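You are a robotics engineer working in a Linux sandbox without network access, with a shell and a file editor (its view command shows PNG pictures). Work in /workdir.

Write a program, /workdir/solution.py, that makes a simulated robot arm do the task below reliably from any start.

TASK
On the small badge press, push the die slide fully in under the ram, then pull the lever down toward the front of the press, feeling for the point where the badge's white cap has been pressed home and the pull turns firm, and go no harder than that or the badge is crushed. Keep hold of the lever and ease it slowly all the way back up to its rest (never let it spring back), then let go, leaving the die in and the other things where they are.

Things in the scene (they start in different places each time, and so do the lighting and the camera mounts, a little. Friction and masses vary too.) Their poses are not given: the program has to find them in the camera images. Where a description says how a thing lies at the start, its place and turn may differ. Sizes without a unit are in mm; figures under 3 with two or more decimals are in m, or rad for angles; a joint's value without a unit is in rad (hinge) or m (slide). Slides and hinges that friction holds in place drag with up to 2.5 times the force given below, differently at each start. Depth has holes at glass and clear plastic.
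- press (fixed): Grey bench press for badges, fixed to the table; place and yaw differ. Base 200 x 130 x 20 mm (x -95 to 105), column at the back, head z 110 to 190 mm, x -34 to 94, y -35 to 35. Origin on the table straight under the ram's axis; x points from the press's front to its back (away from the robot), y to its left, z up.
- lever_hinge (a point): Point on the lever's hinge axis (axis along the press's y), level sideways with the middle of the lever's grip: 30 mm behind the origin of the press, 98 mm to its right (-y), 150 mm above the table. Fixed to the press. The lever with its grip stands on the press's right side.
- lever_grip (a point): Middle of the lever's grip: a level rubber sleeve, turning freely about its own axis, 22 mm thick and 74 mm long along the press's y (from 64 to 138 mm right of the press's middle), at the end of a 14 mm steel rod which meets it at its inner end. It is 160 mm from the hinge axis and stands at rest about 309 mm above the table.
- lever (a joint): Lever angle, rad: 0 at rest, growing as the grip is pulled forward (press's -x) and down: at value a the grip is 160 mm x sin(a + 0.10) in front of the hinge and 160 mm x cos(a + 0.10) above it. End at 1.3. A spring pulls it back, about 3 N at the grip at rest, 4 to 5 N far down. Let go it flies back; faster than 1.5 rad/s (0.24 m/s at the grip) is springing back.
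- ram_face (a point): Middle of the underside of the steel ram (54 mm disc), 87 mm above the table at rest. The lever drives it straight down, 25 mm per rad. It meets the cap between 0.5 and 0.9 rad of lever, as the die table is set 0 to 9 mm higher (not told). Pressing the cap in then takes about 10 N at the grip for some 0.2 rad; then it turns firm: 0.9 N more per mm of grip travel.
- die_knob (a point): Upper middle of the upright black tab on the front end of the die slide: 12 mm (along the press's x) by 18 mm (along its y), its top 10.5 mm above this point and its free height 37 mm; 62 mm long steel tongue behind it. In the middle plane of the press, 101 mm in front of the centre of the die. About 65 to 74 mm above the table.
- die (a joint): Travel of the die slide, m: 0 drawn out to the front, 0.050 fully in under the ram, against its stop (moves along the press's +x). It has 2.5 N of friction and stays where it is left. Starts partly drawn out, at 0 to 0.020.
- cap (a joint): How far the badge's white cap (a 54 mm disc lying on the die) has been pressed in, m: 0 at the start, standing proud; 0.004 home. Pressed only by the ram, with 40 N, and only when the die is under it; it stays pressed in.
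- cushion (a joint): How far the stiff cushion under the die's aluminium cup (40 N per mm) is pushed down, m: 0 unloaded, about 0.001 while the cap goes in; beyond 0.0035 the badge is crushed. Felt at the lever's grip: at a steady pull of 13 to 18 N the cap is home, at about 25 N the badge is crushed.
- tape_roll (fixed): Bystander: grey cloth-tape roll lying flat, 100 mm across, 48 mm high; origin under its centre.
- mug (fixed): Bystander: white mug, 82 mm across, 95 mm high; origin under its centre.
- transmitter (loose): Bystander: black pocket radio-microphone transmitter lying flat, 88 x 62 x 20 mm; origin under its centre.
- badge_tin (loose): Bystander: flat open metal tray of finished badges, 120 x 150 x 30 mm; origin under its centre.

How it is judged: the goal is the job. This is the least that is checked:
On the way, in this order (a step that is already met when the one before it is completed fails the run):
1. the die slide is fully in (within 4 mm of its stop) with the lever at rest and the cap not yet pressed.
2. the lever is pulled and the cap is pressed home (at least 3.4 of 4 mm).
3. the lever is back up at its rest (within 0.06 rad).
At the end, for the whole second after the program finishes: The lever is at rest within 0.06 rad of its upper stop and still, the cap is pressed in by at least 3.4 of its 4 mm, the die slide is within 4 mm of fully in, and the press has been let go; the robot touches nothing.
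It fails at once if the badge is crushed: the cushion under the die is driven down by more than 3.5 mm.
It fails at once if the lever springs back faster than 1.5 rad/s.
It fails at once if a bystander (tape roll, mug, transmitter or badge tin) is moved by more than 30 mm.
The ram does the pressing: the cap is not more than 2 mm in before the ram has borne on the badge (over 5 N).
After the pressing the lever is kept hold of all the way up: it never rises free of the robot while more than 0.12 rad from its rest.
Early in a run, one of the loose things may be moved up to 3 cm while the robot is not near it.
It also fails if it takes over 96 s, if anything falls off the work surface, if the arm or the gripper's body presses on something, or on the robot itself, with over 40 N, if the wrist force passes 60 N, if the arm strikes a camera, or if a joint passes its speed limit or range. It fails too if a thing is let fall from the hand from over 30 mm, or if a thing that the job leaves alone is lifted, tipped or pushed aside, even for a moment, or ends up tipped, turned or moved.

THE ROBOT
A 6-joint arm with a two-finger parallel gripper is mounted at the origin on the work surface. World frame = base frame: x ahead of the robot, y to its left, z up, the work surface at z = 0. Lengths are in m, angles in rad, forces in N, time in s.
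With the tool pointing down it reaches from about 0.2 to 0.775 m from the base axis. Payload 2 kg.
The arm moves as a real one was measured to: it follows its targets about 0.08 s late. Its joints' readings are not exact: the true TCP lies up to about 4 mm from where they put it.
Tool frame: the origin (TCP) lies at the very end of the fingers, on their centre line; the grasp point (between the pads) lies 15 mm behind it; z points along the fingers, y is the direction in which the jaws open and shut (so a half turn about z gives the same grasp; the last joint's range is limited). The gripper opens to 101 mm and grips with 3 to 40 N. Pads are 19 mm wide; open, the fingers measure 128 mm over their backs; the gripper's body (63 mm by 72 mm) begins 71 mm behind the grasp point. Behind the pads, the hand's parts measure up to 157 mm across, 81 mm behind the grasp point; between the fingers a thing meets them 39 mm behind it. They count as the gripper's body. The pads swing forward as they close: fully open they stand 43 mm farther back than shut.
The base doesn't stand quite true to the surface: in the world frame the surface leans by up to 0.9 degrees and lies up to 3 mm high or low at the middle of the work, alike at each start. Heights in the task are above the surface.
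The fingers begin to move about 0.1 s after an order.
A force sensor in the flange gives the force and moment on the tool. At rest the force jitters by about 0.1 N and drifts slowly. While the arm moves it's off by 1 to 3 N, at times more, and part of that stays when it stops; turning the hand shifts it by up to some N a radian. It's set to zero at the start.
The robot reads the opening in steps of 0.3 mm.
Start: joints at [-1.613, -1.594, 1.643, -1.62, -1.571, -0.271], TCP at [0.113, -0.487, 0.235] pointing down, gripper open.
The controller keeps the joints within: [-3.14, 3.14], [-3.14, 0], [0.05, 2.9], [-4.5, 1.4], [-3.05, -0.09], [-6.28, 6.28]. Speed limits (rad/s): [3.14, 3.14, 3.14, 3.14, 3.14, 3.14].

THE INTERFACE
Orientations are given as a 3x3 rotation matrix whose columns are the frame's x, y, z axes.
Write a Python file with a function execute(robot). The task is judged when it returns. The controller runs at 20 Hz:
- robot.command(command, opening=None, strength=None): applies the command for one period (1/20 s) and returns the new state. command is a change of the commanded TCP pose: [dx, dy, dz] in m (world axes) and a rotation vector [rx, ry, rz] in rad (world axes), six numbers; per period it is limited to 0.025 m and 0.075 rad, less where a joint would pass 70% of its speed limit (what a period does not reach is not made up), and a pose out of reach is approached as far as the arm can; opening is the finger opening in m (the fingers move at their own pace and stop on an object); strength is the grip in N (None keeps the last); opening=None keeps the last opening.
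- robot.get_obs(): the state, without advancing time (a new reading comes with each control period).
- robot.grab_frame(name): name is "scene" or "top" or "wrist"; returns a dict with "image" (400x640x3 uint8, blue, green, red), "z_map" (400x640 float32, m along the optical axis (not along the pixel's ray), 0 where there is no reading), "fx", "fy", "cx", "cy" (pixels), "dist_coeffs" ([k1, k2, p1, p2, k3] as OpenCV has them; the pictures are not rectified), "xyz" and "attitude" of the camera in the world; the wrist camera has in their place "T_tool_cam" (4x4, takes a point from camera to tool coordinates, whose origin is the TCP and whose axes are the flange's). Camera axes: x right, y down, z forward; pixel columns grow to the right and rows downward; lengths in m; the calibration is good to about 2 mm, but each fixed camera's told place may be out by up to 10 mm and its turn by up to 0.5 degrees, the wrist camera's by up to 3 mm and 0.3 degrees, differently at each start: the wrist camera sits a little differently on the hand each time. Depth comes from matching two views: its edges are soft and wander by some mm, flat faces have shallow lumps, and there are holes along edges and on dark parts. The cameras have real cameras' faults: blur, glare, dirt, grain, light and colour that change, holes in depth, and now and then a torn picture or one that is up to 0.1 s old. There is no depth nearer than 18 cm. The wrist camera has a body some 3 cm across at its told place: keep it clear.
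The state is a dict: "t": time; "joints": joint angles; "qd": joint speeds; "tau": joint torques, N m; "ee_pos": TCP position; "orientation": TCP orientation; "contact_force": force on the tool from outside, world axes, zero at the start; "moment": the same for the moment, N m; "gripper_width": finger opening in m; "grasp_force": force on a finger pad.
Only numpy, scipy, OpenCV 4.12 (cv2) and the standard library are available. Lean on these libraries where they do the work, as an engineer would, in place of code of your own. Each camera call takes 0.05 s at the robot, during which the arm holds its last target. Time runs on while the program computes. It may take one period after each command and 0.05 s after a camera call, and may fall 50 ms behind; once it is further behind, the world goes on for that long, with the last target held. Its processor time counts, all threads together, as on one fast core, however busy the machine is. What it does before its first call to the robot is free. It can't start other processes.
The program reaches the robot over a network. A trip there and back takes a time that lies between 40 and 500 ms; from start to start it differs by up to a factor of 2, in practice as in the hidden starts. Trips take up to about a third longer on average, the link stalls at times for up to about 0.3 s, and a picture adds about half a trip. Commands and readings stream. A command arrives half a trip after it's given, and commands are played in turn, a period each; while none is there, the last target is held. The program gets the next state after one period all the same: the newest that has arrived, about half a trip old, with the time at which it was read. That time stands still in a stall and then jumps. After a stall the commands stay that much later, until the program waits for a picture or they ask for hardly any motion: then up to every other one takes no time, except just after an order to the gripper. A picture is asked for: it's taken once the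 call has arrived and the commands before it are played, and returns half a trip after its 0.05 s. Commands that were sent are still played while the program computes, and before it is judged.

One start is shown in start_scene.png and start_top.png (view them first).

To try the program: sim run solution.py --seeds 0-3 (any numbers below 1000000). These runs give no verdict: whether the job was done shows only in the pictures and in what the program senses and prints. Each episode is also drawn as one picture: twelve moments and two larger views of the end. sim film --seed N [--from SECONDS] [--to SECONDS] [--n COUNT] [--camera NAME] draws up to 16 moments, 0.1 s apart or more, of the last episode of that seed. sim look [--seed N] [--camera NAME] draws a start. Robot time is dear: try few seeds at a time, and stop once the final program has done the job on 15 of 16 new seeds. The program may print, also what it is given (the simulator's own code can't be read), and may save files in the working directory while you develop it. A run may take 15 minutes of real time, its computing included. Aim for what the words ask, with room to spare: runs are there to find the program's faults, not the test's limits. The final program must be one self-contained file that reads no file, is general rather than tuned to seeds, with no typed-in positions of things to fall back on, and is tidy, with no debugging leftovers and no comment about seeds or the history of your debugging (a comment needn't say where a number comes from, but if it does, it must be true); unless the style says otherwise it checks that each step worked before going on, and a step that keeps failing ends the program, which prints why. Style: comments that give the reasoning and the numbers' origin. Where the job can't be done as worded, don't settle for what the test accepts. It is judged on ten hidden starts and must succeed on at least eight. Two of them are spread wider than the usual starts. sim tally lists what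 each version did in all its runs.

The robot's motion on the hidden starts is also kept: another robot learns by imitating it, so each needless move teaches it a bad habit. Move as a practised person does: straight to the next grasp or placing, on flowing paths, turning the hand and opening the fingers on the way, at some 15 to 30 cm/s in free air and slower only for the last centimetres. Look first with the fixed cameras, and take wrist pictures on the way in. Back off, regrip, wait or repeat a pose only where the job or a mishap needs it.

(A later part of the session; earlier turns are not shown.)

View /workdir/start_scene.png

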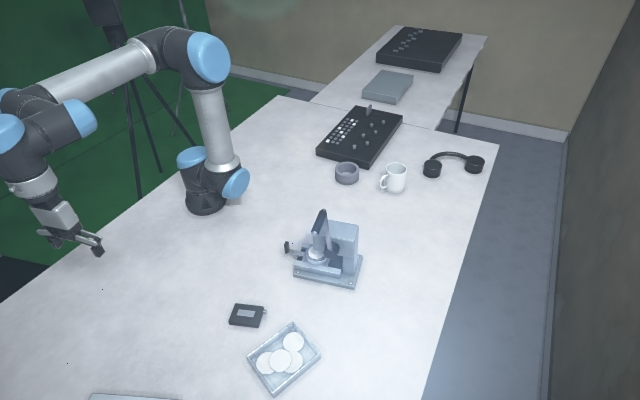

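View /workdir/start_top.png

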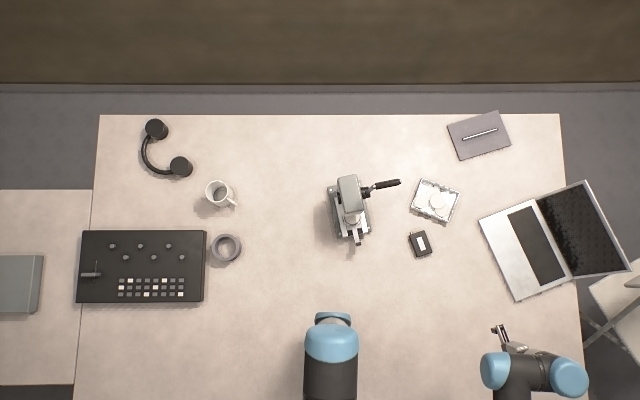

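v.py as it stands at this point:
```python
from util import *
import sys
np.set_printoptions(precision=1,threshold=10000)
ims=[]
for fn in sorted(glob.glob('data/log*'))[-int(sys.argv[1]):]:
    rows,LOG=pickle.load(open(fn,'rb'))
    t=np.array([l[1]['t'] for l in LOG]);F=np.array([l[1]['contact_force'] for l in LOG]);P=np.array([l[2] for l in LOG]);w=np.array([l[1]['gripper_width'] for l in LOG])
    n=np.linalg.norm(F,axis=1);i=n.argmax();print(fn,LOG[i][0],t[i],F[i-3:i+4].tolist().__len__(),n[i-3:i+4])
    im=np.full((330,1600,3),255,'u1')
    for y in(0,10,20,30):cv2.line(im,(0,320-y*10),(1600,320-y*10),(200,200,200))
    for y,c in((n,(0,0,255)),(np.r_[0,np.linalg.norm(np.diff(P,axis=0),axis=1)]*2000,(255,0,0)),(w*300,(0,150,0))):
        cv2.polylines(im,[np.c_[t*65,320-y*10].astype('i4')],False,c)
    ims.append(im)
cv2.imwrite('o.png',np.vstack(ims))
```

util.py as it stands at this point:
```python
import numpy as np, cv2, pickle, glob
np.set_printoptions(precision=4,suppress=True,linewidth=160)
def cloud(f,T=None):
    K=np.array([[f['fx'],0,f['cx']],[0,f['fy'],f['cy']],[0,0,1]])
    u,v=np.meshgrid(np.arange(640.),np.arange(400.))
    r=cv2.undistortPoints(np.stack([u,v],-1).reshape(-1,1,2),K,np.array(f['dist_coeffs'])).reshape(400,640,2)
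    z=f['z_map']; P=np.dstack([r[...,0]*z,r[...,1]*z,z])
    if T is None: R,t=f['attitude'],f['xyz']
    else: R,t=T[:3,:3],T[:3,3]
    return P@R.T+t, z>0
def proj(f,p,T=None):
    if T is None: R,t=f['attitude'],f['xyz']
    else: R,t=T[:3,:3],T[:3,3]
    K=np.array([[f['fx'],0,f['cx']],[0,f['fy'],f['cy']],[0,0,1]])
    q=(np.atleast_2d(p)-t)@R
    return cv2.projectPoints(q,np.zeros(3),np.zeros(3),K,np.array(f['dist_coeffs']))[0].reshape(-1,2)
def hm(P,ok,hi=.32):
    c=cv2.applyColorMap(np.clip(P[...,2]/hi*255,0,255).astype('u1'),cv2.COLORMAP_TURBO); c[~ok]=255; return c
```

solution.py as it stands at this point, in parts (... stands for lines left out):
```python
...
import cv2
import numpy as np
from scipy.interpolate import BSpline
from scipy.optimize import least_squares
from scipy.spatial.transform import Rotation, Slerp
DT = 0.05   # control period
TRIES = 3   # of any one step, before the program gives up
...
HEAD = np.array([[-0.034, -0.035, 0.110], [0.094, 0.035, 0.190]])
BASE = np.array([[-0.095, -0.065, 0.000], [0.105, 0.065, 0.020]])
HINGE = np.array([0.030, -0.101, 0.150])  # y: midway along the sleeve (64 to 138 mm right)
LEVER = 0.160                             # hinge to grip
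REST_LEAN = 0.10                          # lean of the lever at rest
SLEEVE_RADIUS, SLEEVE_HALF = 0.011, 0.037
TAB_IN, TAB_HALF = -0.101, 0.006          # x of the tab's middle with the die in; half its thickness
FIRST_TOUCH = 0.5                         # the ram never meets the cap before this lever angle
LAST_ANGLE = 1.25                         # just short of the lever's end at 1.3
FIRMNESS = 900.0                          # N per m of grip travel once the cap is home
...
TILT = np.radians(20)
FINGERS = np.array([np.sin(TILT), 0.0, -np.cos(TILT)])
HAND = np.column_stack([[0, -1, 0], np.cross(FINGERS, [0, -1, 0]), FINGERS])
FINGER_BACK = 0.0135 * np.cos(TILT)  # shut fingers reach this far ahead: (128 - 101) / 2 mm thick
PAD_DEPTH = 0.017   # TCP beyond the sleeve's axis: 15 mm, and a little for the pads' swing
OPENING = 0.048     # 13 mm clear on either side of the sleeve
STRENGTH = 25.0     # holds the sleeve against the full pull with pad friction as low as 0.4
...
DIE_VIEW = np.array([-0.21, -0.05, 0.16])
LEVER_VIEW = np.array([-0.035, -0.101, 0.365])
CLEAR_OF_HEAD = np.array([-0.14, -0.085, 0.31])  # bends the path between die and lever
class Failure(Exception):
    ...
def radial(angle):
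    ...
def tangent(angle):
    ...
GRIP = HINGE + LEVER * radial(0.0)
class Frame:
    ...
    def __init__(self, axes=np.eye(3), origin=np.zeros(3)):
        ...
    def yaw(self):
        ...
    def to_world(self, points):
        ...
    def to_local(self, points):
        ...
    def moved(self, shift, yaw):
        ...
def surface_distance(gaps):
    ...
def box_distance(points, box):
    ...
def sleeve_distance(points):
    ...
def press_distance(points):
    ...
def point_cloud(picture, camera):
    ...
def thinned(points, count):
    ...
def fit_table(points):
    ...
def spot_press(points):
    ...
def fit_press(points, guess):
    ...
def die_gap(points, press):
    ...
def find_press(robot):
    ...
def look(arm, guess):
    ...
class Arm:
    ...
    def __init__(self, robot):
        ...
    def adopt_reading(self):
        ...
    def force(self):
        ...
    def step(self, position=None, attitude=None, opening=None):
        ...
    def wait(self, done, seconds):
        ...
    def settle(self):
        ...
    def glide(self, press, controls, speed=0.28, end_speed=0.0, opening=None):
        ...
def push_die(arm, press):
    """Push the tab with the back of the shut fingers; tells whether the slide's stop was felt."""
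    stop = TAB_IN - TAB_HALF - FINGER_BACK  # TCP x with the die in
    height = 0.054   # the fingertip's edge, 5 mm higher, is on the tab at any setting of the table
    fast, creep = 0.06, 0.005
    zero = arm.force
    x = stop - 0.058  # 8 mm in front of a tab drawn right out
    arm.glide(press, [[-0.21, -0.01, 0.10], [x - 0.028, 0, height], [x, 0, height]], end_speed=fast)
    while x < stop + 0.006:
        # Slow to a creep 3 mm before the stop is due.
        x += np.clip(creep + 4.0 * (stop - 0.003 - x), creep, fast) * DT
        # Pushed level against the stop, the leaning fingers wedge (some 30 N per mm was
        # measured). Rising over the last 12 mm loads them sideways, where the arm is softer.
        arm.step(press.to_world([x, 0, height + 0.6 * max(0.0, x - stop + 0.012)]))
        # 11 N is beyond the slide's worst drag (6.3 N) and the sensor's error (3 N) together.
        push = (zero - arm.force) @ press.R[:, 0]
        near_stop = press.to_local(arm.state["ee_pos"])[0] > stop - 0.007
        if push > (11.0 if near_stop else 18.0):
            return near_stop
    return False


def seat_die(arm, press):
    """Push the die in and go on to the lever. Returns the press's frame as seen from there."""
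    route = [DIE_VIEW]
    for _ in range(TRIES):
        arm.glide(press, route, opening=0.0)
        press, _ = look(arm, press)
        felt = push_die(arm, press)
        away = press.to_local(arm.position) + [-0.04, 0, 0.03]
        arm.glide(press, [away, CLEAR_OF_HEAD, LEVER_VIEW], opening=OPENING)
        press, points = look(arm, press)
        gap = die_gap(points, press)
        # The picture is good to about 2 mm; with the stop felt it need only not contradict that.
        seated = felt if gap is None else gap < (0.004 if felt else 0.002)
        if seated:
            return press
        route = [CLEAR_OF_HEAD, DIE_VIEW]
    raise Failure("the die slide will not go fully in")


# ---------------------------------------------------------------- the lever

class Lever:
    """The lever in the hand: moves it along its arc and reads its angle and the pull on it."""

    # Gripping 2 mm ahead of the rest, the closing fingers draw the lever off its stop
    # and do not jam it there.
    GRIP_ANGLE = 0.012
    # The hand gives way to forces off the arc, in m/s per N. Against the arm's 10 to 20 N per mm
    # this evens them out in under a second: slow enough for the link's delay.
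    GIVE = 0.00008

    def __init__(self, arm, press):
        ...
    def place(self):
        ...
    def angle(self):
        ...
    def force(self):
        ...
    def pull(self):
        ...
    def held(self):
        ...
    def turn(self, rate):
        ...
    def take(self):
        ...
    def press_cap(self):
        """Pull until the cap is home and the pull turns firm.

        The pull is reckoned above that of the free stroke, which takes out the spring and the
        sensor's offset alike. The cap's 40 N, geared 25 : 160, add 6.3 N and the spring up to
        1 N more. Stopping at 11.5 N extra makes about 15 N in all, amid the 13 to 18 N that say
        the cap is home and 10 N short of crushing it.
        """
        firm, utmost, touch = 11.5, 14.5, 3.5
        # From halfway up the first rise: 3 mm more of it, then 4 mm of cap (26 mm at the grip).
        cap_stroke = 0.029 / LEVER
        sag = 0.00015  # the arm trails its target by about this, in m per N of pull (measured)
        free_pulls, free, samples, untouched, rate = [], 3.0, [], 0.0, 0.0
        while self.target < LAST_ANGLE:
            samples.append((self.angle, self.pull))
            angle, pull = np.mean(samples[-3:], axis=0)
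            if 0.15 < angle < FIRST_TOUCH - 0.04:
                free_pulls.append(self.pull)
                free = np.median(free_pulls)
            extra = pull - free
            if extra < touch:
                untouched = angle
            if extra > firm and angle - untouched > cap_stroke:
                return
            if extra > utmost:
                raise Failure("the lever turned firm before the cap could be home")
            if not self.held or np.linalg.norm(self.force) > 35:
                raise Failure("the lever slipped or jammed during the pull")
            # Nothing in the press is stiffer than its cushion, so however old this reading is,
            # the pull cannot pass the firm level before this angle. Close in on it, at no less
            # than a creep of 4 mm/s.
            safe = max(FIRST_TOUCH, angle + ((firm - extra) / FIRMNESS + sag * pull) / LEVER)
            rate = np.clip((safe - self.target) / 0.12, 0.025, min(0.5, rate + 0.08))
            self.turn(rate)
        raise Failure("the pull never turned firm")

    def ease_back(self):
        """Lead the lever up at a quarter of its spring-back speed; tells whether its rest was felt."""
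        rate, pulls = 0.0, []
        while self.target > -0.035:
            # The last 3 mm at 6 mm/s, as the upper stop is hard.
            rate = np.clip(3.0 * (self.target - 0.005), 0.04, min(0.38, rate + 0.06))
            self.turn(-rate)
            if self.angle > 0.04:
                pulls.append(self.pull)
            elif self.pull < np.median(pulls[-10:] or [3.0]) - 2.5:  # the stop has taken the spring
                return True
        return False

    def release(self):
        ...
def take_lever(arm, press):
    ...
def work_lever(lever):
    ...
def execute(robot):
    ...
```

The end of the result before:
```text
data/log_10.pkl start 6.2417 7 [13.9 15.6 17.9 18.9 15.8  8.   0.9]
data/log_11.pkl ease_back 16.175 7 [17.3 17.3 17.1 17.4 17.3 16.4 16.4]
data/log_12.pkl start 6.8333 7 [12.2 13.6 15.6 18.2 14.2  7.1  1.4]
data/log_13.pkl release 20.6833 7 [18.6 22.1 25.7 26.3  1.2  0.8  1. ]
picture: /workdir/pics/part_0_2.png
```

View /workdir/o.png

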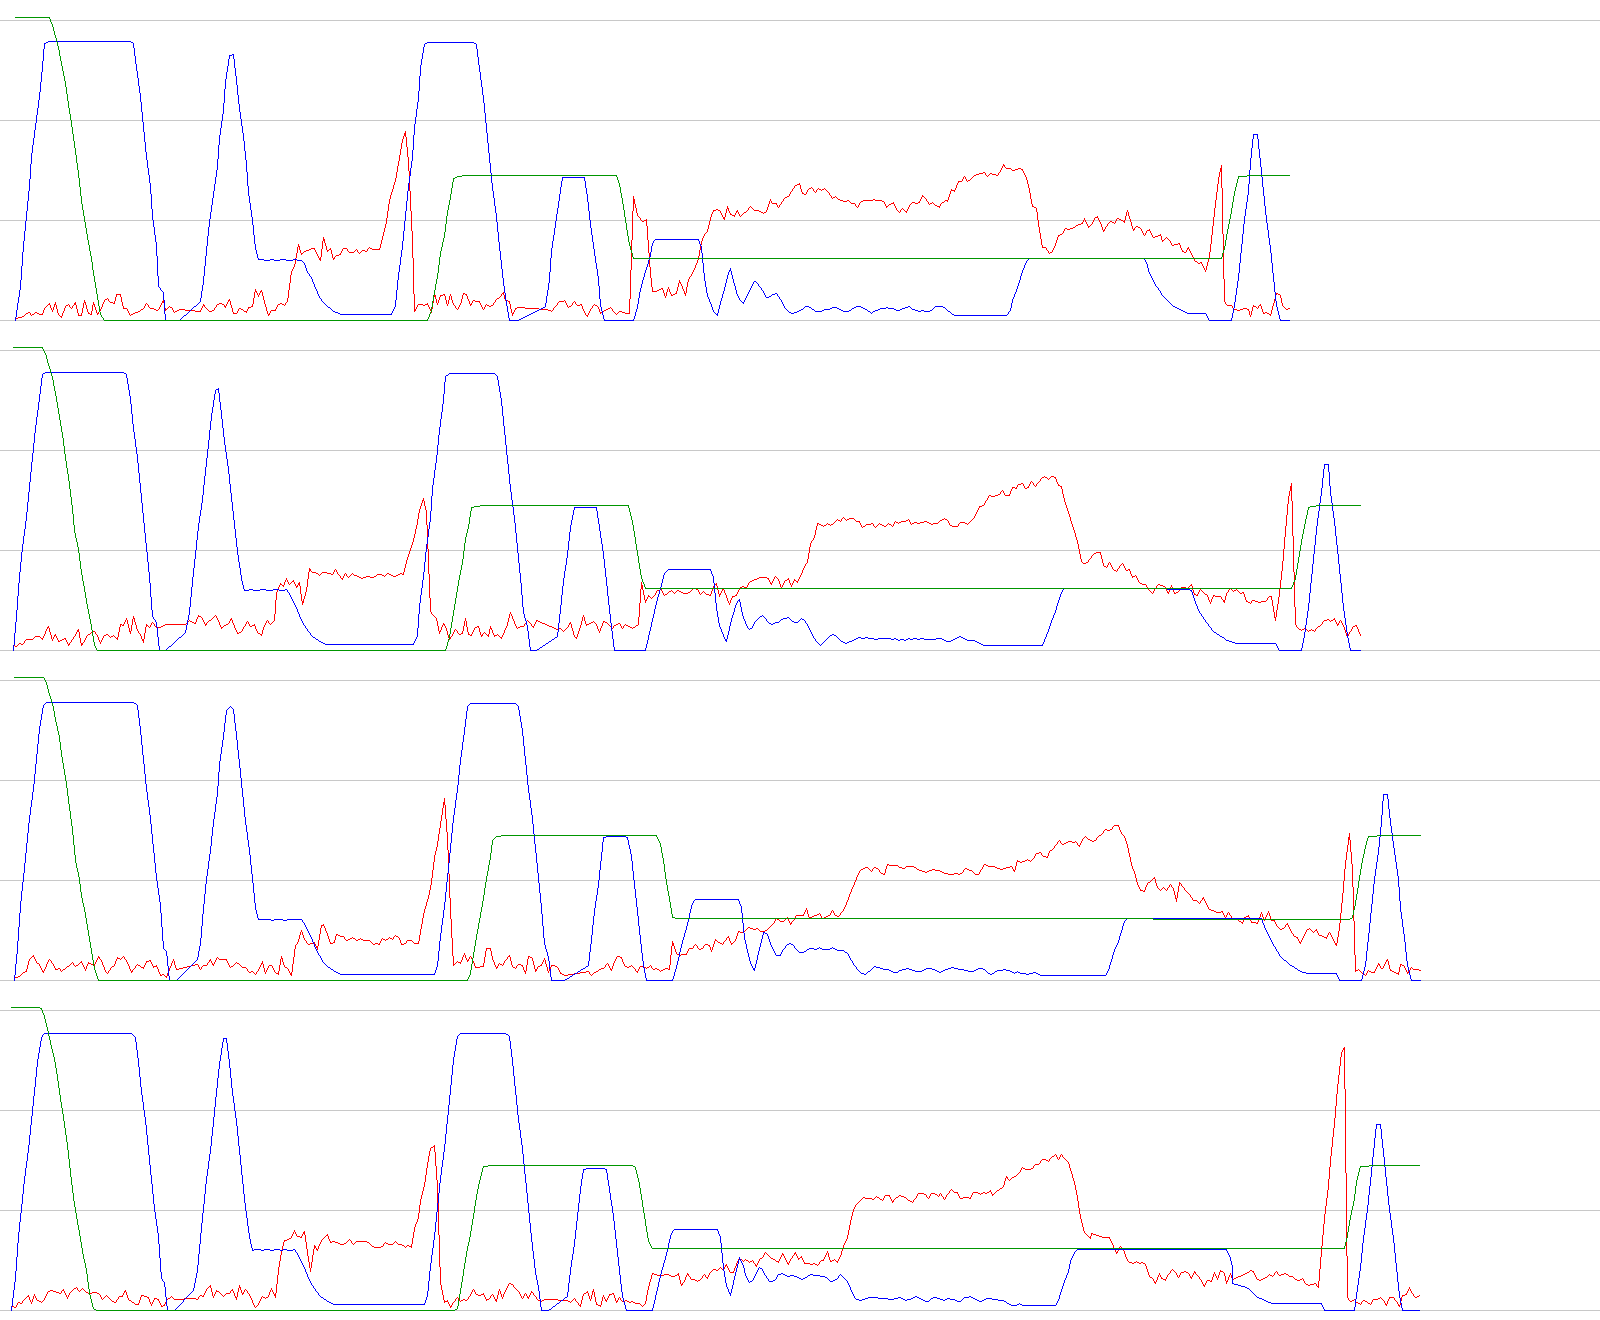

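```bash
cd /workdir; python3 - <<'E'
s=open('solution.py').read()
def rep(a,b):
    global s
    assert s.count(a)==1,a
    s=s.replace(a,b)
rep("""    # Gripping 2 mm ahead of the rest, the closing fingers draw the lever off its stop
    # and do not jam it there.
    GRIP_ANGLE = 0.012""","""    # The rest is known to about 3 mm at the grip. Gripping that far ahead of it, the closing
    # fingers draw the lever off its stop and do not jam it there.
    GRIP_ANGLE = 0.02""")
rep("""            rate = np.clip((safe - self.target) / 0.12, 0.025, min(0.5, rate + 0.08))
""","""            # Brisk through the free stroke, easing to 3 cm/s before the ram can touch.
            top_rate = np.clip(0.18 + 2.0 * (FIRST_TOUCH - 0.06 - self.target), 0.18, 0.5)
            rate = np.clip((safe - self.target) / 0.12, 0.025, min(top_rate, rate + 0.08))
""")
rep("""        while self.target > -0.035:
            # The last 3 mm at 6 mm/s, as the upper stop is hard.
            rate = np.clip(3.0 * (self.target - 0.005), 0.04, min(0.38, rate + 0.06))
            self.turn(-rate)
            if self.angle > 0.04:
                pulls.append(self.pull)
            elif self.pull < np.median(pulls[-10:] or [3.0]) - 2.5:  # the stop has taken the spring
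                return True
        return False""","""        for _ in range(round(12.0 / DT)):  # some three times what it takes
            # The upper stop is hard: from where the lever was gripped, the target never leads
            # the last reading by more than 2 mm.
            goal = min(self.GRIP_ANGLE, self.angle) - 0.012
            rate = np.clip(3.5 * (self.target - goal), 0.0, min(0.38, rate + 0.06))
            self.turn(-rate)
            if self.angle > 2 * self.GRIP_ANGLE:
                pulls.append(self.pull)
            elif self.pull < np.median(pulls[-10:] or [3.0]) - 2.5:  # the stop has taken the spring
                return True
            if self.angle < -2 * self.GRIP_ANGLE:
                break
        return False""")
open('solution.py','w').write(s)
E
cat solution.py harness.py > probe.py; sim run probe.py --seeds 4-9 | grep -v drawn; python3 v.py 4
```

View /workdir/o.png

View /workdir/pics/part_0_2.png

```text
seed 4: ran (21.82 s, 0.26 s of it while the program computed)
  peaks (forces smoothed over 0.04 s; joint_speed as a share of its limit): {'wrist_N': 24.37, 'joint_speed': 0.4}
  printed:
    Done: die in, cap pressed home, lever back at rest.
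    press [587.9  44.2  -5.4] -6.7 coarse 1 [-15.4 -10.8] 3.4 fits 2 [ 0.   1.5 -0.4] 0.4
    die [np.True_] stop err -0.4 drag 4.5 peak [-24.3  -1.2   1.1] gap [np.float64(-0.4)]
    grasp F [1.2 1.7 0. ] end of pull: angle 0.84 peak 15.0 off-arc max [3.6 3.3] rest True [ 0.6 -1.2] times [ 3.1  6.4 10.2 15.7 19.  20. ]
     pull at -50..0 mm [ 3.7  3.7  4.   5.9  9.5 10.4 10.3 10.3 10.7 10.8 10.6 11.7 12.7]
     final gap -0.00029196307370629726 sleeve pts 1474
seed 5: ran (24.48 s, 0.23 s of it while the program computed)
  peaks (forces smoothed over 0.04 s; joint_speed as a share of its limit): {'wrist_N': 17.61, 'joint_speed': 0.42}
  printed:
    Done: die in, cap pressed home, lever back at rest.
    press [638.9  11.3  -3.2] -21.3 coarse 1 [-7.2 -8.2] 2.3 fits 2 [-0.6  0.9 -1.6] -0.4
    die [np.True_] stop err 2.3 drag 4.5 peak [-18.5  -1.   -1.8] gap [np.float64(-0.5)]
    grasp F [1.9 2.7 0.7] end of pull: angle 0.98 peak 14.8 off-arc max [8.5 3.5] rest True [ 0.2 -1.3] times [ 3.3  7.  10.5 17.5 21.4 22.6]
     pull at -50..0 mm [ 3.5  4.1  4.3  6.4 10.  11.2 10.4 11.  10.8 10.8 11.3 12.7 14.3]
     final gap -0.0013342835189666946 sleeve pts 1861
seed 6: ran (23.44 s, 0.25 s of it while the program computed)
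  peaks (forces smoothed over 0.04 s; joint_speed as a share of its limit): {'wrist_N': 16.46, 'joint_speed': 0.3}
  printed:
    Done: die in, cap pressed home, lever back at rest.
    press [578.6  -8.1  -2.4] 11.6 coarse 1 [ -5.3 -13.7] -0.9 fits 2 [0.2 0.9 0.7] 0.5
    die [np.True_] stop err 0.7 drag 4.7 peak [-16.9   0.5  -3.7] gap [np.float64(0.2)]
    grasp F [3.1 5.6 0.6] end of pull: angle 0.88 peak 15.2 off-arc max [4.3 2.3] rest True [-0.2 -5.2] times [ 3.   6.3  9.9 16.5 20.4 21.5]
     pull at -50..0 mm [ 3.6  3.5  4.5  7.3  9.4  9.9  9.7 10.6 10.  10.9 11.1 12.6 14.5]
     final gap -0.0008240540094376914 sleeve pts 1896
seed 7: ran (29.44 s, 0.24 s of it while the program computed)
  peaks (forces smoothed over 0.04 s; joint_speed as a share of its limit): {'wrist_N': 17.62, 'joint_speed': 0.44}
  printed:
    Done: die in, cap pressed home, lever back at rest.
    press [645.4 103.6  -0.3] -20.0 coarse 1 [ -6.5 -12.4] 1.5 fits 2 [ 0.2  0.9 -1.6] -0.2
    die [np.True_] stop err 2.1 drag 5.3 peak [-17.3  -0.5  -4.1] gap [np.float64(-0.8)]
    grasp F [1.6 1.1 0.6] end of pull: angle 1.13 peak 16.5 off-arc max [17.9  6.9] rest True [ 1.5 -0.7] times [ 3.7  7.4 11.1 22.1 26.3 27.4]
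     pull at -50..0 mm [ 4.6  4.9  4.3  7.4 10.6 11.3 11.3 11.4 11.4 11.2 11.8 13.7 15.8]
     final gap -0.0011471429176715398 sleeve pts 1870
seed 8: ran (26.13 s, 0.24 s of it while the program computed)
  peaks (forces smoothed over 0.04 s; joint_speed as a share of its limit): {'wrist_N': 16.67, 'joint_speed': 0.29}
  printed:
    Done: die in, cap pressed home, lever back at rest.
    press [681.1  76.8  -0.5] 3.2 coarse 1 [ -1.6 -19.9] 1.2 fits 2 [-0.5  0.6 -1.1] 0.4
    die [np.True_] stop err 0.9 drag 6.1 peak [-16.7   0.5  -5. ] gap [np.float64(0.3)]
    grasp F [1.8 1.8 1. ] end of pull: angle 0.98 peak 15.8 off-arc max [8.3 2.3] rest True [ 1.4 -2. ] times [ 3.6  7.  10.5 19.1 22.9 24.1]
     pull at -50..0 mm [ 3.9  4.2  3.8  7.3 10.9 10.3 10.5 11.2 10.7 11.2 10.4 12.7 15.8]
     final gap 0.0004272093202406374 sleeve pts 1930
seed 9: ran (22.74 s, 0.23 s of it while the program computed)
  peaks (forces smoothed over 0.04 s; joint_speed as a share of its limit): {'wrist_N': 17.74, 'joint_speed': 0.3}
  printed:
    Done: die in, cap pressed home, lever back at rest.
    press [648.6  62.8  -1. ] 2.2 coarse 1 [ 5.5 -8.3] 2.1 fits 2 [-1.5  1.7 -0.9] 0.4
    die [np.True_] stop err 2.9 drag 5.2 peak [-18.6  -0.8  -2.9] gap [np.float64(0.0)]
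    grasp F [ 2.1  2.7 -0.1] end of pull: angle 0.82 peak 15.6 off-arc max [3.4 1.9] rest True [-0.  -1.7] times [ 3.3  7.1 10.8 16.3 19.7 20.8]
     pull at -50..0 mm [ 4.   4.3  3.7  7.  10.2 10.  10.4 10.8 10.9 11.2 11.  12.7 13.7]
     final gap -0.0007747671552057189 sleeve pts 1891
6 run
data/log_16.pkl start 6.4833 7 [12.  13.9 15.8 17.3 15.1  7.1  0.7]
data/log_17.pkl ease_back 23.325 7 [16.1 16.6 17.5 17.9 16.1 16.5 16.4]
data/log_18.pkl start 7.2667 7 [13.8 15.4 17.2 19.3 17.5 12.6  2.5]
data/log_19.pkl start 7.1167 7 [13.7 15.8 17.2 18.4 16.   8.7  3.2]
```

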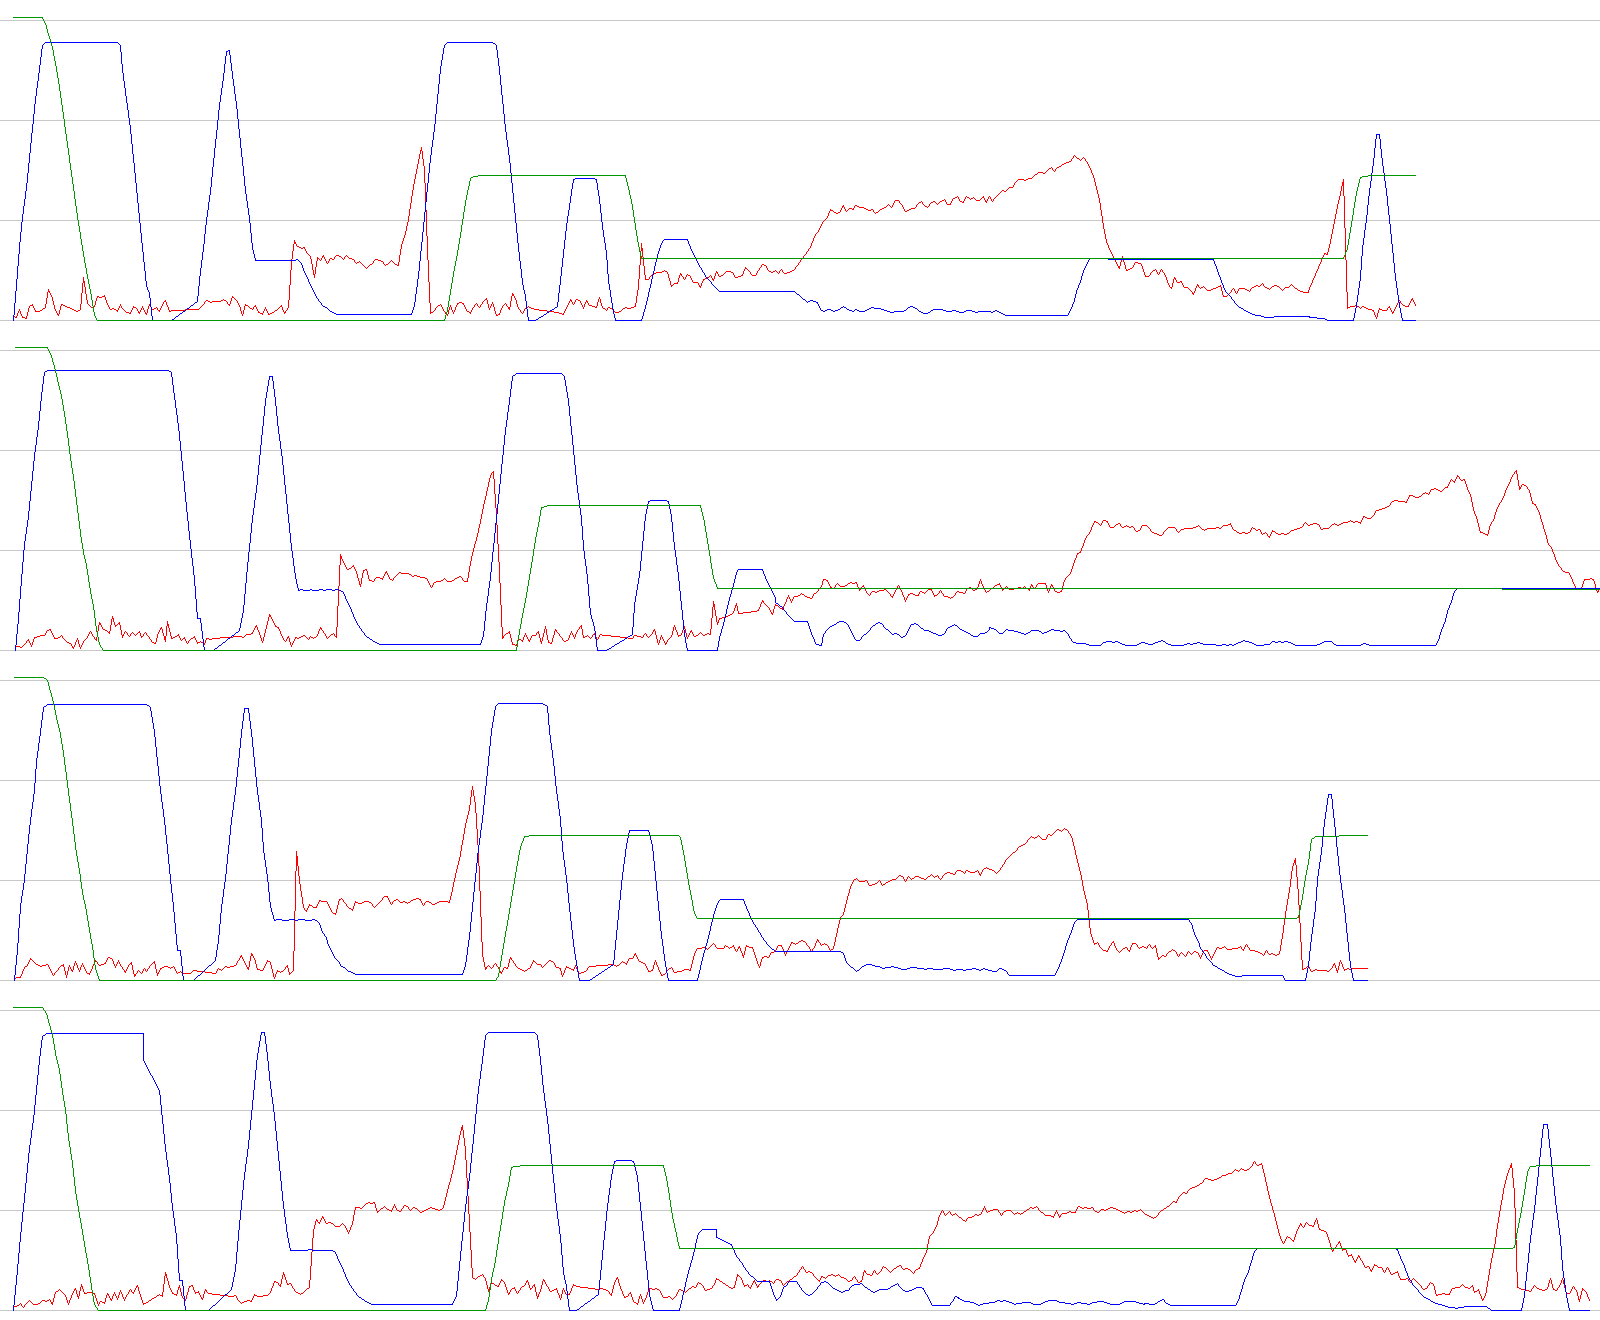

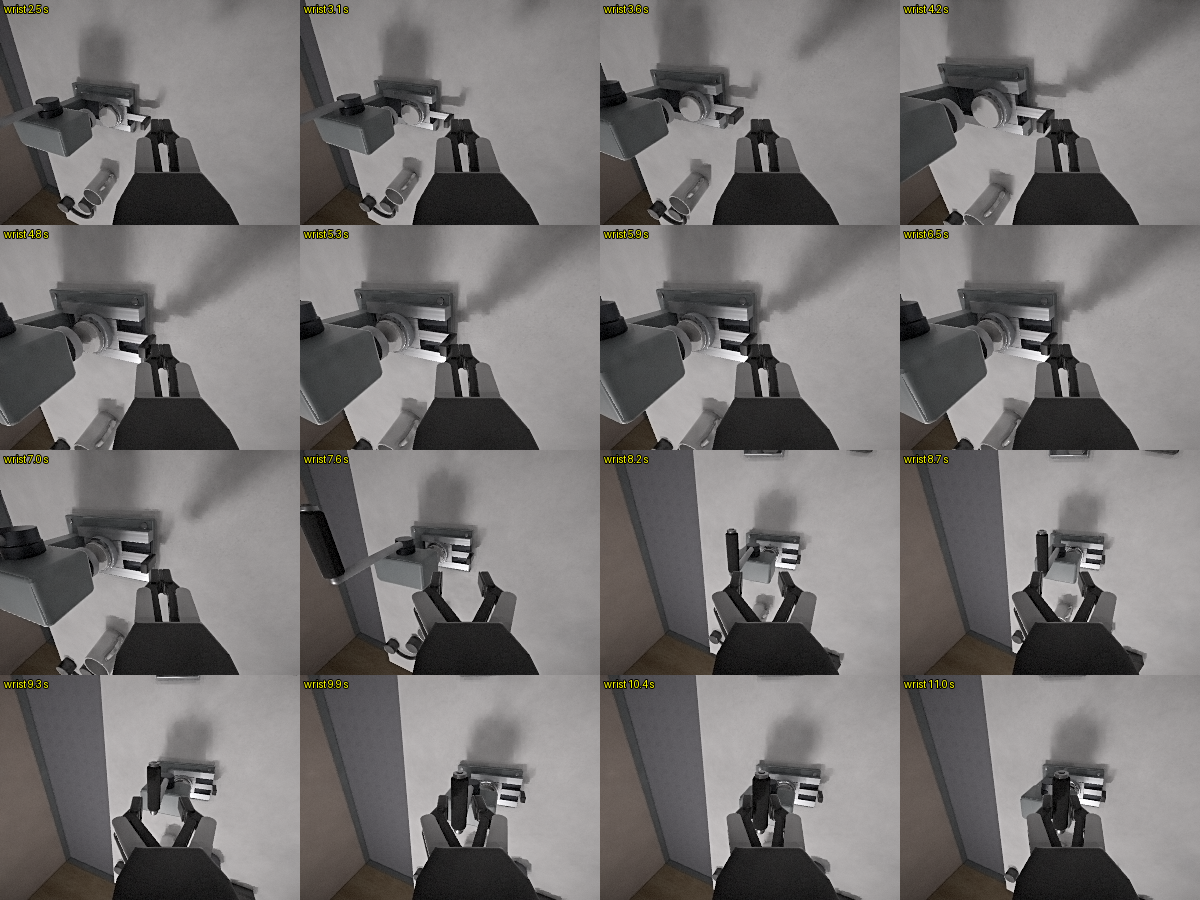

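```bash
cd /workdir; cat > v2.py <<'E'
from util import *
np.set_printoptions(precision=1,threshold=10000)
rows,LOG=pickle.load(open('data/log_17.pkl','rb'))
A=np.vstack(rows[1:]);L=[l for l in LOG if l[0] in('press_cap','ease_back')]
C=np.array([l[2] for l in L]);M=np.array([l[1]['ee_pos'] for l in L])
lead=np.linalg.norm(C-M,axis=1)*1e3;v=np.r_[0,np.linalg.norm(np.diff(C,axis=0),axis=1)]*2e4
print(np.c_[A,lead,v][::6])
E
python3 v2.py
```

```text
[[ 11.1   2.8   2.1   1.7   1.    1.1   0. ]
 [ 11.4   5.2   2.9   1.5   1.   15.4  80. ]
 [ 11.7  16.3   3.2   1.5   1.   28.4  80. ]
 [ 11.9  28.    3.7   1.6   2.5  35.5  47.5]
 [ 12.3  54.1   3.6   1.4   4.4  19.6  28.8]
 [ 12.6  68.2   3.2   2.1   5.1  11.5   5.7]
 [ 12.9  77.2   3.6   3.2   5.1   8.3  27.4]
 [ 13.2  81.1   4.1   3.6   4.2  10.6  10. ]
 [ 13.5  88.8   3.9   2.5   3.8   8.4  26.4]
 [ 13.8  92.9   3.9   2.8   3.8  10.4  16.4]
 [ 14.1 100.1   3.7   2.2   3.6   9.   26.1]
 [ 14.4 104.7   4.    2.1   2.5  10.4  17. ]
 [ 14.7 111.6   3.7   2.7   2.7   9.2  25.3]
 [ 15.  116.5   4.6   2.5   2.1   9.8  13.9]
 [ 15.2 121.9   4.5   2.6   2.6   9.8  22.6]
 [ 15.6 127.8   4.1   3.3   2.3   9.5  19.8]
 [ 15.9 133.4   4.6   3.2   3.    9.1  19.4]
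 [ 16.2 138.9   4.7   3.3   2.6   9.2  20.7]
 [ 16.5 144.1   6.4   3.    1.5   9.1  11.3]
 [ 16.8 148.9  10.    4.5   1.2   6.1   4. ]
 [ 17.1 152.2  10.9   4.    1.    4.7   8.7]
 [ 17.4 153.6  11.1   3.3   0.9   5.1   4. ]
 [ 17.7 155.9  11.4   1.9   0.9   4.6   5.6]
 [ 18.  157.5  11.4   1.9   1.2   5.2   5.4]
 [ 18.3 159.6  11.4   1.5   0.9   4.6   6.7]
 [ 18.6 161.2  11.4   1.7   0.4   4.9   5.9]
 [ 18.9 163.1  11.7   1.5   1.1   4.5   4.9]
 [ 19.2 164.8  11.    0.3   0.2   4.9   8.5]
 [ 19.5 166.3  11.1   0.7   0.9   4.9   5.5]
 [ 19.8 168.5  10.8   1.7   0.6   5.1   8.6]
 [ 20.1 170.3  11.9   2.1   0.6   4.8   4. ]
 [ 20.4 172.4  11.3   1.5   0.3   4.3   8.1]
 [ 20.7 173.6  11.9   1.6   0.3   4.8   4. ]
 [ 21.  175.7  12.5   2.    0.1   4.1   6.3]
 [ 21.3 176.8  13.1   2.8  -0.5   4.3   4.1]
 [ 21.6 178.1  13.9   2.8  -0.1   4.2   4.1]
 [ 21.9 179.2  14.7   2.3   0.2   4.3   4.1]
 [ 22.2 180.3  14.9   2.6  -0.1   2.6  19.5]
 [ 22.5 181.4  16.1   2.5  -0.3  13.5  61.6]
 [ 22.8 174.7   9.7  -5.9   1.6  25.2  61.6]
 [ 23.1 157.3   4.  -14.3   1.9  26.   61.6]
 [ 23.4 139.4   2.9 -16.1   2.5  26.3  61.4]
 [ 23.7 121.5   3.9 -13.5   0.7  26.6  61.3]
 [ 24.  104.4   3.   -8.2  -0.7  27.7  61.2]
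 [ 24.3  85.7   3.5  -3.9  -1.9  27.2  61.1]
 [ 24.6  67.    1.8  -2.7  -3.6  26.7  61.1]
 [ 24.9  48.8   2.8  -1.8  -4.6  26.8  61.1]
 [ 25.2  31.1   1.9  -2.5  -5.4  23.1  29.1]
 [ 25.5  13.1   2.6  -0.7  -5.8   9.7   9.2]
 [ 25.8   4.9   1.4  -0.7  -6.1   3.    2.9]
 [ 26.1   2.2   1.5  -0.6  -5.3   1.1   3.2]]
```

```bash
cd /workdir; python3 - <<'E'
s=open('solution.py').read()
def rep(a,b):
    global s
    assert s.count(a)==1,a
    s=s.replace(a,b)
rep("min(0.38, rate + 0.06)","min(0.3, rate + 0.04)")
rep("at a quarter of its","at a fifth of its")
rep("round(12.0 / DT)","round(15.0 / DT)")
rep("while x < stop + 0.006:","while x < stop + 0.009:  # allowing for the picture's error and the fingers' give")
rep("""the leaning fingers wedge (some 30 N per mm was
        # measured). Rising over the last 12 mm loads them sideways, where the arm is softer.""","""the leaning fingers wedge and the force climbs steeply.
        # Rising over the last 12 mm loads them across their length, where the arm is softer.""")
rep("in under a second","in about a second")
rep("""            # Nothing in the press is stiffer than its cushion, so however old this reading is,
            # the pull cannot pass the firm level before this angle. Close in on it, at no less
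            # than a creep of 4 mm/s.
            safe = max(FIRST_TOUCH, angle + ((firm - extra) / FIRMNESS + sag * pull) / LEVER)
            # Brisk through the free stroke, easing to 3 cm/s before the ram can touch.
            top_rate = np.clip(0.18 + 2.0 * (FIRST_TOUCH - 0.06 - self.target), 0.18, 0.5)
""","""            # Brisk through the free stroke, easing to 3 cm/s before the ram can touch.
            top_rate = np.clip(0.18 + 2.0 * (FIRST_TOUCH - 0.06 - self.target), 0.18, 0.5)
            # The pull never rises more steeply than the cushion makes it, so however old this
            # reading is, it cannot pass the firm level before this angle. Close in on that, at
            # no less than a creep of 4 mm/s.
            safe = max(FIRST_TOUCH, angle + ((firm - extra) / FIRMNESS + sag * pull) / LEVER)
""")
rep("""        firm, utmost, touch = 11.5, 14.5, 3.5
""","""        firm = 11.5
        utmost = 14.5  # about 18 N in all: allowed only while the cap's stroke is still short
        touch = 3.5    # about halfway up the rise where the ram meets the cap
""")
rep("# From halfway up the first rise: 3 mm more of it, then 4 mm of cap (26 mm at the grip).","# From there: 3 mm more of that rise, then the cap's 4 mm (26 mm at the grip).")
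open('solution.py','w').write(s)
E
cat > inject.py <<'E'

_pd=push_die; _n=[0,0]
def push_die(arm,press):
    _n[0]+=1
    r=_pd(arm,press.moved([-.018,0,0],0) if _n[0]==1 else press); return r
_tk=Lever.take
def _take(self):
    _n[1]+=1; r=_tk(self); return r and _n[1]>1
Lever.take=_take
E
cat solution.py inject.py harness.py > probe.py; sim run probe.py --seeds 10
```

```text
seed 10: ran (33.57 s, 0.42 s of it while the program computed)
  peaks (forces smoothed over 0.04 s; joint_speed as a share of its limit): {'wrist_N': 19.27, 'joint_speed': 0.38}
  printed:
    Done: die in, cap pressed home, lever back at rest.
    press [593.8  76.7  -4.1] 0.7 coarse 1 [-6.2 -9. ] -1.2 fits 5 [-0.4  1.   0.2] 0.5
    die [False, np.True_] stop err -2.9 drag 6.7 peak [-20.2   0.   -3.9] gap [np.float64(7.0), np.float64(-0.1)]
    grasp F [2.9 1.3 0.2] end of pull: angle 0.89 peak 15.8 off-arc max [8.3 2.3] rest True [ 2.2 -2.2] times [ 3.3 14.7 21.  26.7 30.6 31.7]
     pull at -50..0 mm [ 4.5  4.5  4.3  7.9 10.4 10.8 11.2 11.3 11.3 10.9 10.9 13.1 15.4]
     final gap 0.0007741016336052925 sleeve pts 1688
seed 10 drawn, picture: /workdir/pics/film_22_10.png
1 run
```

```bash
cd /workdir; sim run solution.py --seeds 100-107 | grep -v drawn
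```

```text
seed 100: ran (23.8 s, 0.14 s of it while the program computed)
  peaks (forces smoothed over 0.04 s; joint_speed as a share of its limit): {'wrist_N': 17.66, 'joint_speed': 0.41}
  printed:
    Done: die in, cap pressed home, lever back at rest.
seed 101: ran (22.79 s, 0.14 s of it while the program computed)
  peaks (forces smoothed over 0.04 s; joint_speed as a share of its limit): {'wrist_N': 23.45, 'joint_speed': 0.29}
  printed:
    Done: die in, cap pressed home, lever back at rest.
seed 102: ran (22.48 s, 0.12 s of it while the program computed)
  peaks (forces smoothed over 0.04 s; joint_speed as a share of its limit): {'wrist_N': 19.26, 'joint_speed': 0.31}
  printed:
    Done: die in, cap pressed home, lever back at rest.
seed 103: ran (23.64 s, 0.12 s of it while the program computed)
  peaks (forces smoothed over 0.04 s; joint_speed as a share of its limit): {'wrist_N': 15.68, 'joint_speed': 0.28}
  printed:
    Done: die in, cap pressed home, lever back at rest.
seed 104: ran (23.65 s, 0.15 s of it while the program computed)
  peaks (forces smoothed over 0.04 s; joint_speed as a share of its limit): {'wrist_N': 16.62, 'joint_speed': 0.45}
  printed:
    Done: die in, cap pressed home, lever back at rest.
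seed 105: ran (25.74 s, 0.12 s of it while the program computed)
  peaks (forces smoothed over 0.04 s; joint_speed as a share of its limit): {'wrist_N': 18.86, 'joint_speed': 0.33}
  printed:
    Done: die in, cap pressed home, lever back at rest.
seed 106: ran (24.98 s, 0.13 s of it while the program computed)
  peaks (forces smoothed over 0.04 s; joint_speed as a share of its limit): {'wrist_N': 23.64, 'joint_speed': 0.34}
  printed:
    Done: die in, cap pressed home, lever back at rest.
seed 107: ran (24.27 s, 0.13 s of it while the program computed)
  peaks (forces smoothed over 0.04 s; joint_speed as a share of its limit): {'wrist_N': 24.82, 'joint_speed': 0.3}
  printed:
    Done: die in, cap pressed home, lever back at rest.
8 run
```

```bash
cd /workdir; sim run solution.py --seeds 108-115 | grep -v drawn; sim tally | tail -8; python3 - <<'E'
import cv2,glob,numpy as np
T=[]
for s in range(100,116):
    im=cv2.imread(glob.glob(f'pics/film_*_{s}.png')[0])[675:]
    t=np.hstack([im[120:300,220:470],cv2.resize(im[120:340,700:1100],(220,180))]);cv2.putText(t,str(s),(3,15),0,.5,(0,255,255));T.append(t)
cv2.imwrite('o.png',np.vstack([np.hstack(T[i:i+4]) for i in range(0,16,4)]))
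E
sim film --seed 107 --from 9 --to 24.2 --n 16 --camera scene
```

View /workdir/o.png

```text
seed 108: ran (24.33 s, 0.12 s of it while the program computed)
  peaks (forces smoothed over 0.04 s; joint_speed as a share of its limit): {'wrist_N': 17.27, 'joint_speed': 0.45}
  printed:
    Done: die in, cap pressed home, lever back at rest.
seed 109: ran (27.52 s, 0.14 s of it while the program computed)
  peaks (forces smoothed over 0.04 s; joint_speed as a share of its limit): {'wrist_N': 17.72, 'joint_speed': 0.51}
  printed:
    Done: die in, cap pressed home, lever back at rest.
seed 110: ran (25.26 s, 0.12 s of it while the program computed)
  peaks (forces smoothed over 0.04 s; joint_speed as a share of its limit): {'wrist_N': 17.65, 'joint_speed': 0.33}
  printed:
    Done: die in, cap pressed home, lever back at rest.
seed 111: ran (23.2 s, 0.14 s of it while the program computed)
  peaks (forces smoothed over 0.04 s; joint_speed as a share of its limit): {'wrist_N': 18.08, 'joint_speed': 0.35}
  printed:
    Done: die in, cap pressed home, lever back at rest.
seed 112: ran (23.84 s, 0.15 s of it while the program computed)
  peaks (forces smoothed over 0.04 s; joint_speed as a share of its limit): {'wrist_N': 17.29, 'joint_speed': 0.43}
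  printed:
    Done: die in, cap pressed home, lever back at rest.
seed 113: ran (23.62 s, 0.14 s of it while the program computed)
  peaks (forces smoothed over 0.04 s; joint_speed as a share of its limit): {'wrist_N': 16.74, 'joint_speed': 0.3}
  printed:
    Done: die in, cap pressed home, lever back at rest.
seed 114: ran (23.16 s, 0.17 s of it while the program computed)
  peaks (forces smoothed over 0.04 s; joint_speed as a share of its limit): {'wrist_N': 16.49, 'joint_speed': 0.3}
  printed:
    Done: die in, cap pressed home, lever back at rest.
seed 115: ran (22.37 s, 0.13 s of it while the program computed)
  peaks (forces smoothed over 0.04 s; joint_speed as a share of its limit): {'wrist_N': 16.83, 'joint_speed': 0.37}
  printed:
    Done: die in, cap pressed home, lever back at rest.
8 run
version 1, probe.py: 6 runs, on seeds 0-5; peak wrist force 0 N, highest fall 0 mm, largest shift of a thing to be left alone 0 mm
version 2, probe.py: 3 runs, on seeds 0-2; peak wrist force 1 N, highest fall 0 mm, largest shift of a thing to be left alone 0 mm
version 3, probe.py: 1 runs, on seeds 0; peak wrist force 55 N, highest fall 0 mm, largest shift of a thing to be left alone 0 mm
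version 4, probe.py: 1 runs, on seeds 1; peak wrist force 38 N, highest fall 0 mm, largest shift of a thing to be left alone 0 mm
version 5, probe.py: 4 runs, on seeds 0-3; peak wrist force 25 N, highest fall 0 mm, largest shift of a thing to be left alone 0 mm
version 6, probe.py: 6 runs, on seeds 4-9; peak wrist force 24 N, highest fall 0 mm, largest shift of a thing to be left alone 0 mm
version 7, probe.py: 1 runs, on seeds 10; peak wrist force 19 N, highest fall 0 mm, largest shift of a thing to be left alone 0 mm
version 8, solution.py as it stands: 16 runs, on seeds 100-115; peak wrist force 25 N, highest fall 0 mm, largest shift of a thing to be left alone 0 mm
picture: /workdir/pics/part_1_107.png
```

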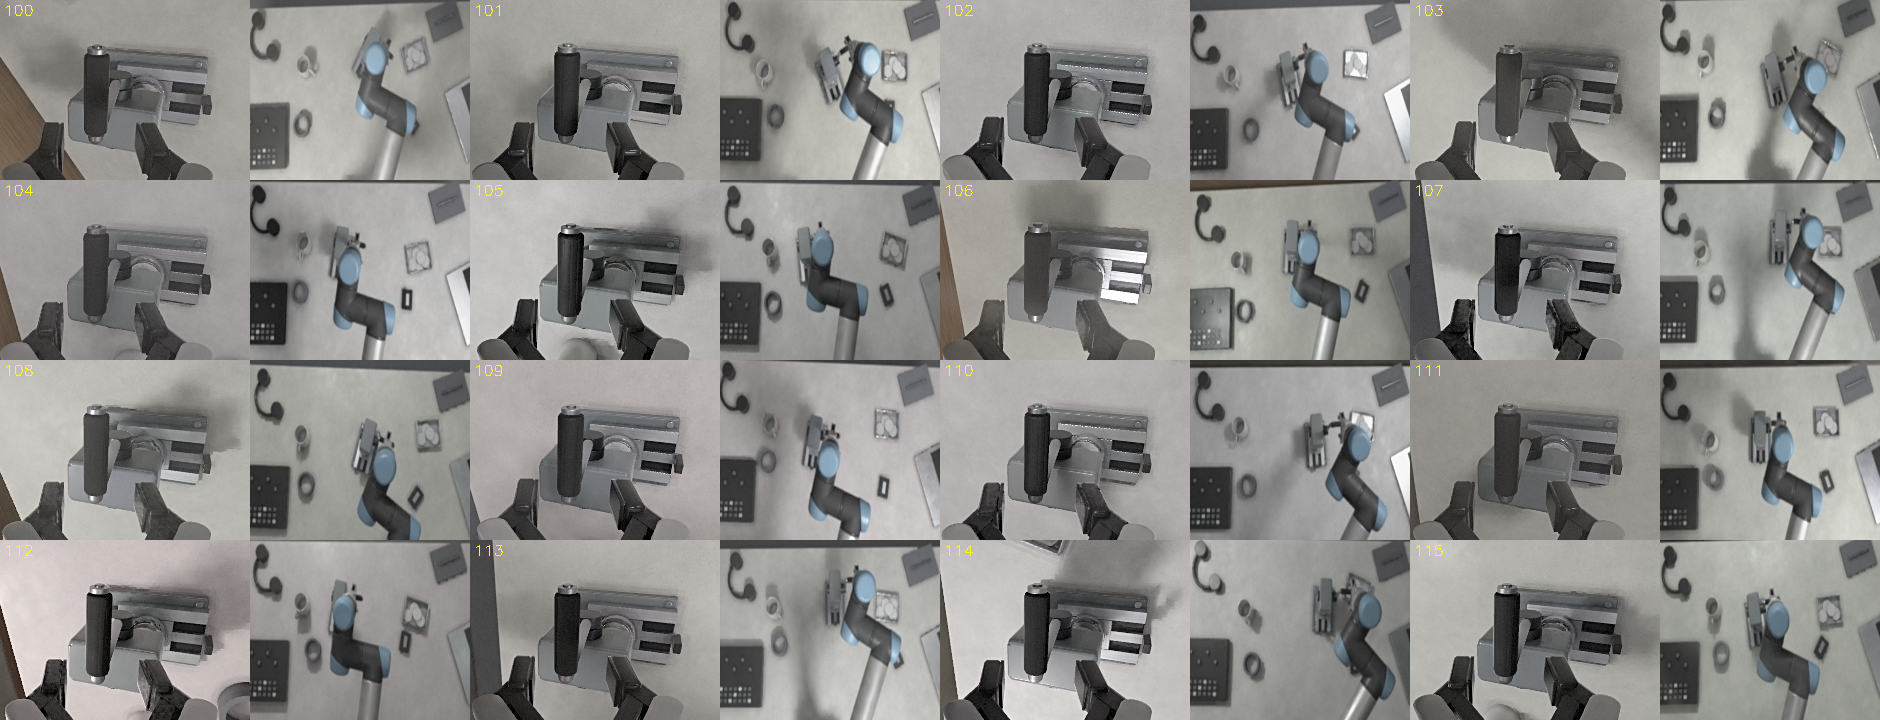

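```bash
cd /workdir; cat solution.py harness.py > probe.py; for s in 101 106-107; do sim run probe.py --seeds $s | grep -E "seed .*ran|peaks|die \[|grasp F|pull at"; done; python3 v.py 3; rm -f old.py tail*.py inject.py; grep -n "print\|import" solution.py
```

```text
seed 101: ran (23.27 s, 0.23 s of it while the program computed)
  peaks (forces smoothed over 0.04 s; joint_speed as a share of its limit): {'wrist_N': 23.45, 'joint_speed': 0.29}
    die [np.True_] stop err 1.1 drag 3.9 peak [-22.2   0.2  -5.9] gap [np.float64(-0.1)]
    grasp F [3.5 5.2 0.3] end of pull: angle 0.82 peak 15.2 off-arc max [3.9 3.9] rest True [ 0.3 -1.9] times [ 3.   6.7 10.6 16.2 20.2 21.3]
     pull at -50..0 mm [ 3.8  3.1  4.1  7.   9.5 10.2 10.3 10.  10.2 10.  10.9 12.5 15.2]
seed 106: ran (25.37 s, 0.23 s of it while the program computed)
  peaks (forces smoothed over 0.04 s; joint_speed as a share of its limit): {'wrist_N': 23.64, 'joint_speed': 0.34}
    die [np.True_] stop err 0.4 drag 3.8 peak [-24.1  -1.   -0.4] gap [np.float64(0.5)]
    grasp F [ 3.3  1.4 -0.6] end of pull: angle 1.01 peak 16.4 off-arc max [9.  3.1] rest True [ 0.5 -1.9] times [ 3.3  6.8 10.6 17.6 22.3 23.4]
     pull at -50..0 mm [ 4.9  3.8  4.6  7.6 10.6 11.1 11.5 11.2 10.8 11.  11.2 12.6 15.6]
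seed 107: ran (24.75 s, 0.23 s of it while the program computed)
  peaks (forces smoothed over 0.04 s; joint_speed as a share of its limit): {'wrist_N': 24.82, 'joint_speed': 0.3}
    die [np.True_] stop err 1.5 drag 3.0 peak [-25.9   0.5   2.4] gap [np.float64(0.2)]
    grasp F [1.7 1.4 0.1] end of pull: angle 0.98 peak 15.6 off-arc max [6.4 4. ] rest True [ 0.6 -1.9] times [ 3.   6.8 10.7 17.2 21.7 22.8]
     pull at -50..0 mm [ 4.9  4.9  4.8  7.2 10.2 11.6 11.5 11.4 11.3 11.4 11.7 12.7 15.3]
data/log_21.pkl start 7.0 7 [19.4 20.9 22.5 24.1 23.6 19.7 12. ]
data/log_22.pkl start 7.1 7 [19.4 21.7 23.8 25.6 21.  10.8  2.5]
data/log_23.pkl start 7.15 7 [19.3 21.2 23.5 24.  17.   7.4  1. ]
11:import cv2
12:import numpy as np
13:from scipy.interpolate import BSpline
14:from scipy.optimize import least_squares
15:from scipy.spatial.transform import Rotation, Slerp
501:        print(f"Stopped: {failure}.")
503:        print("Done: die in, cap pressed home, lever back at rest.")
```

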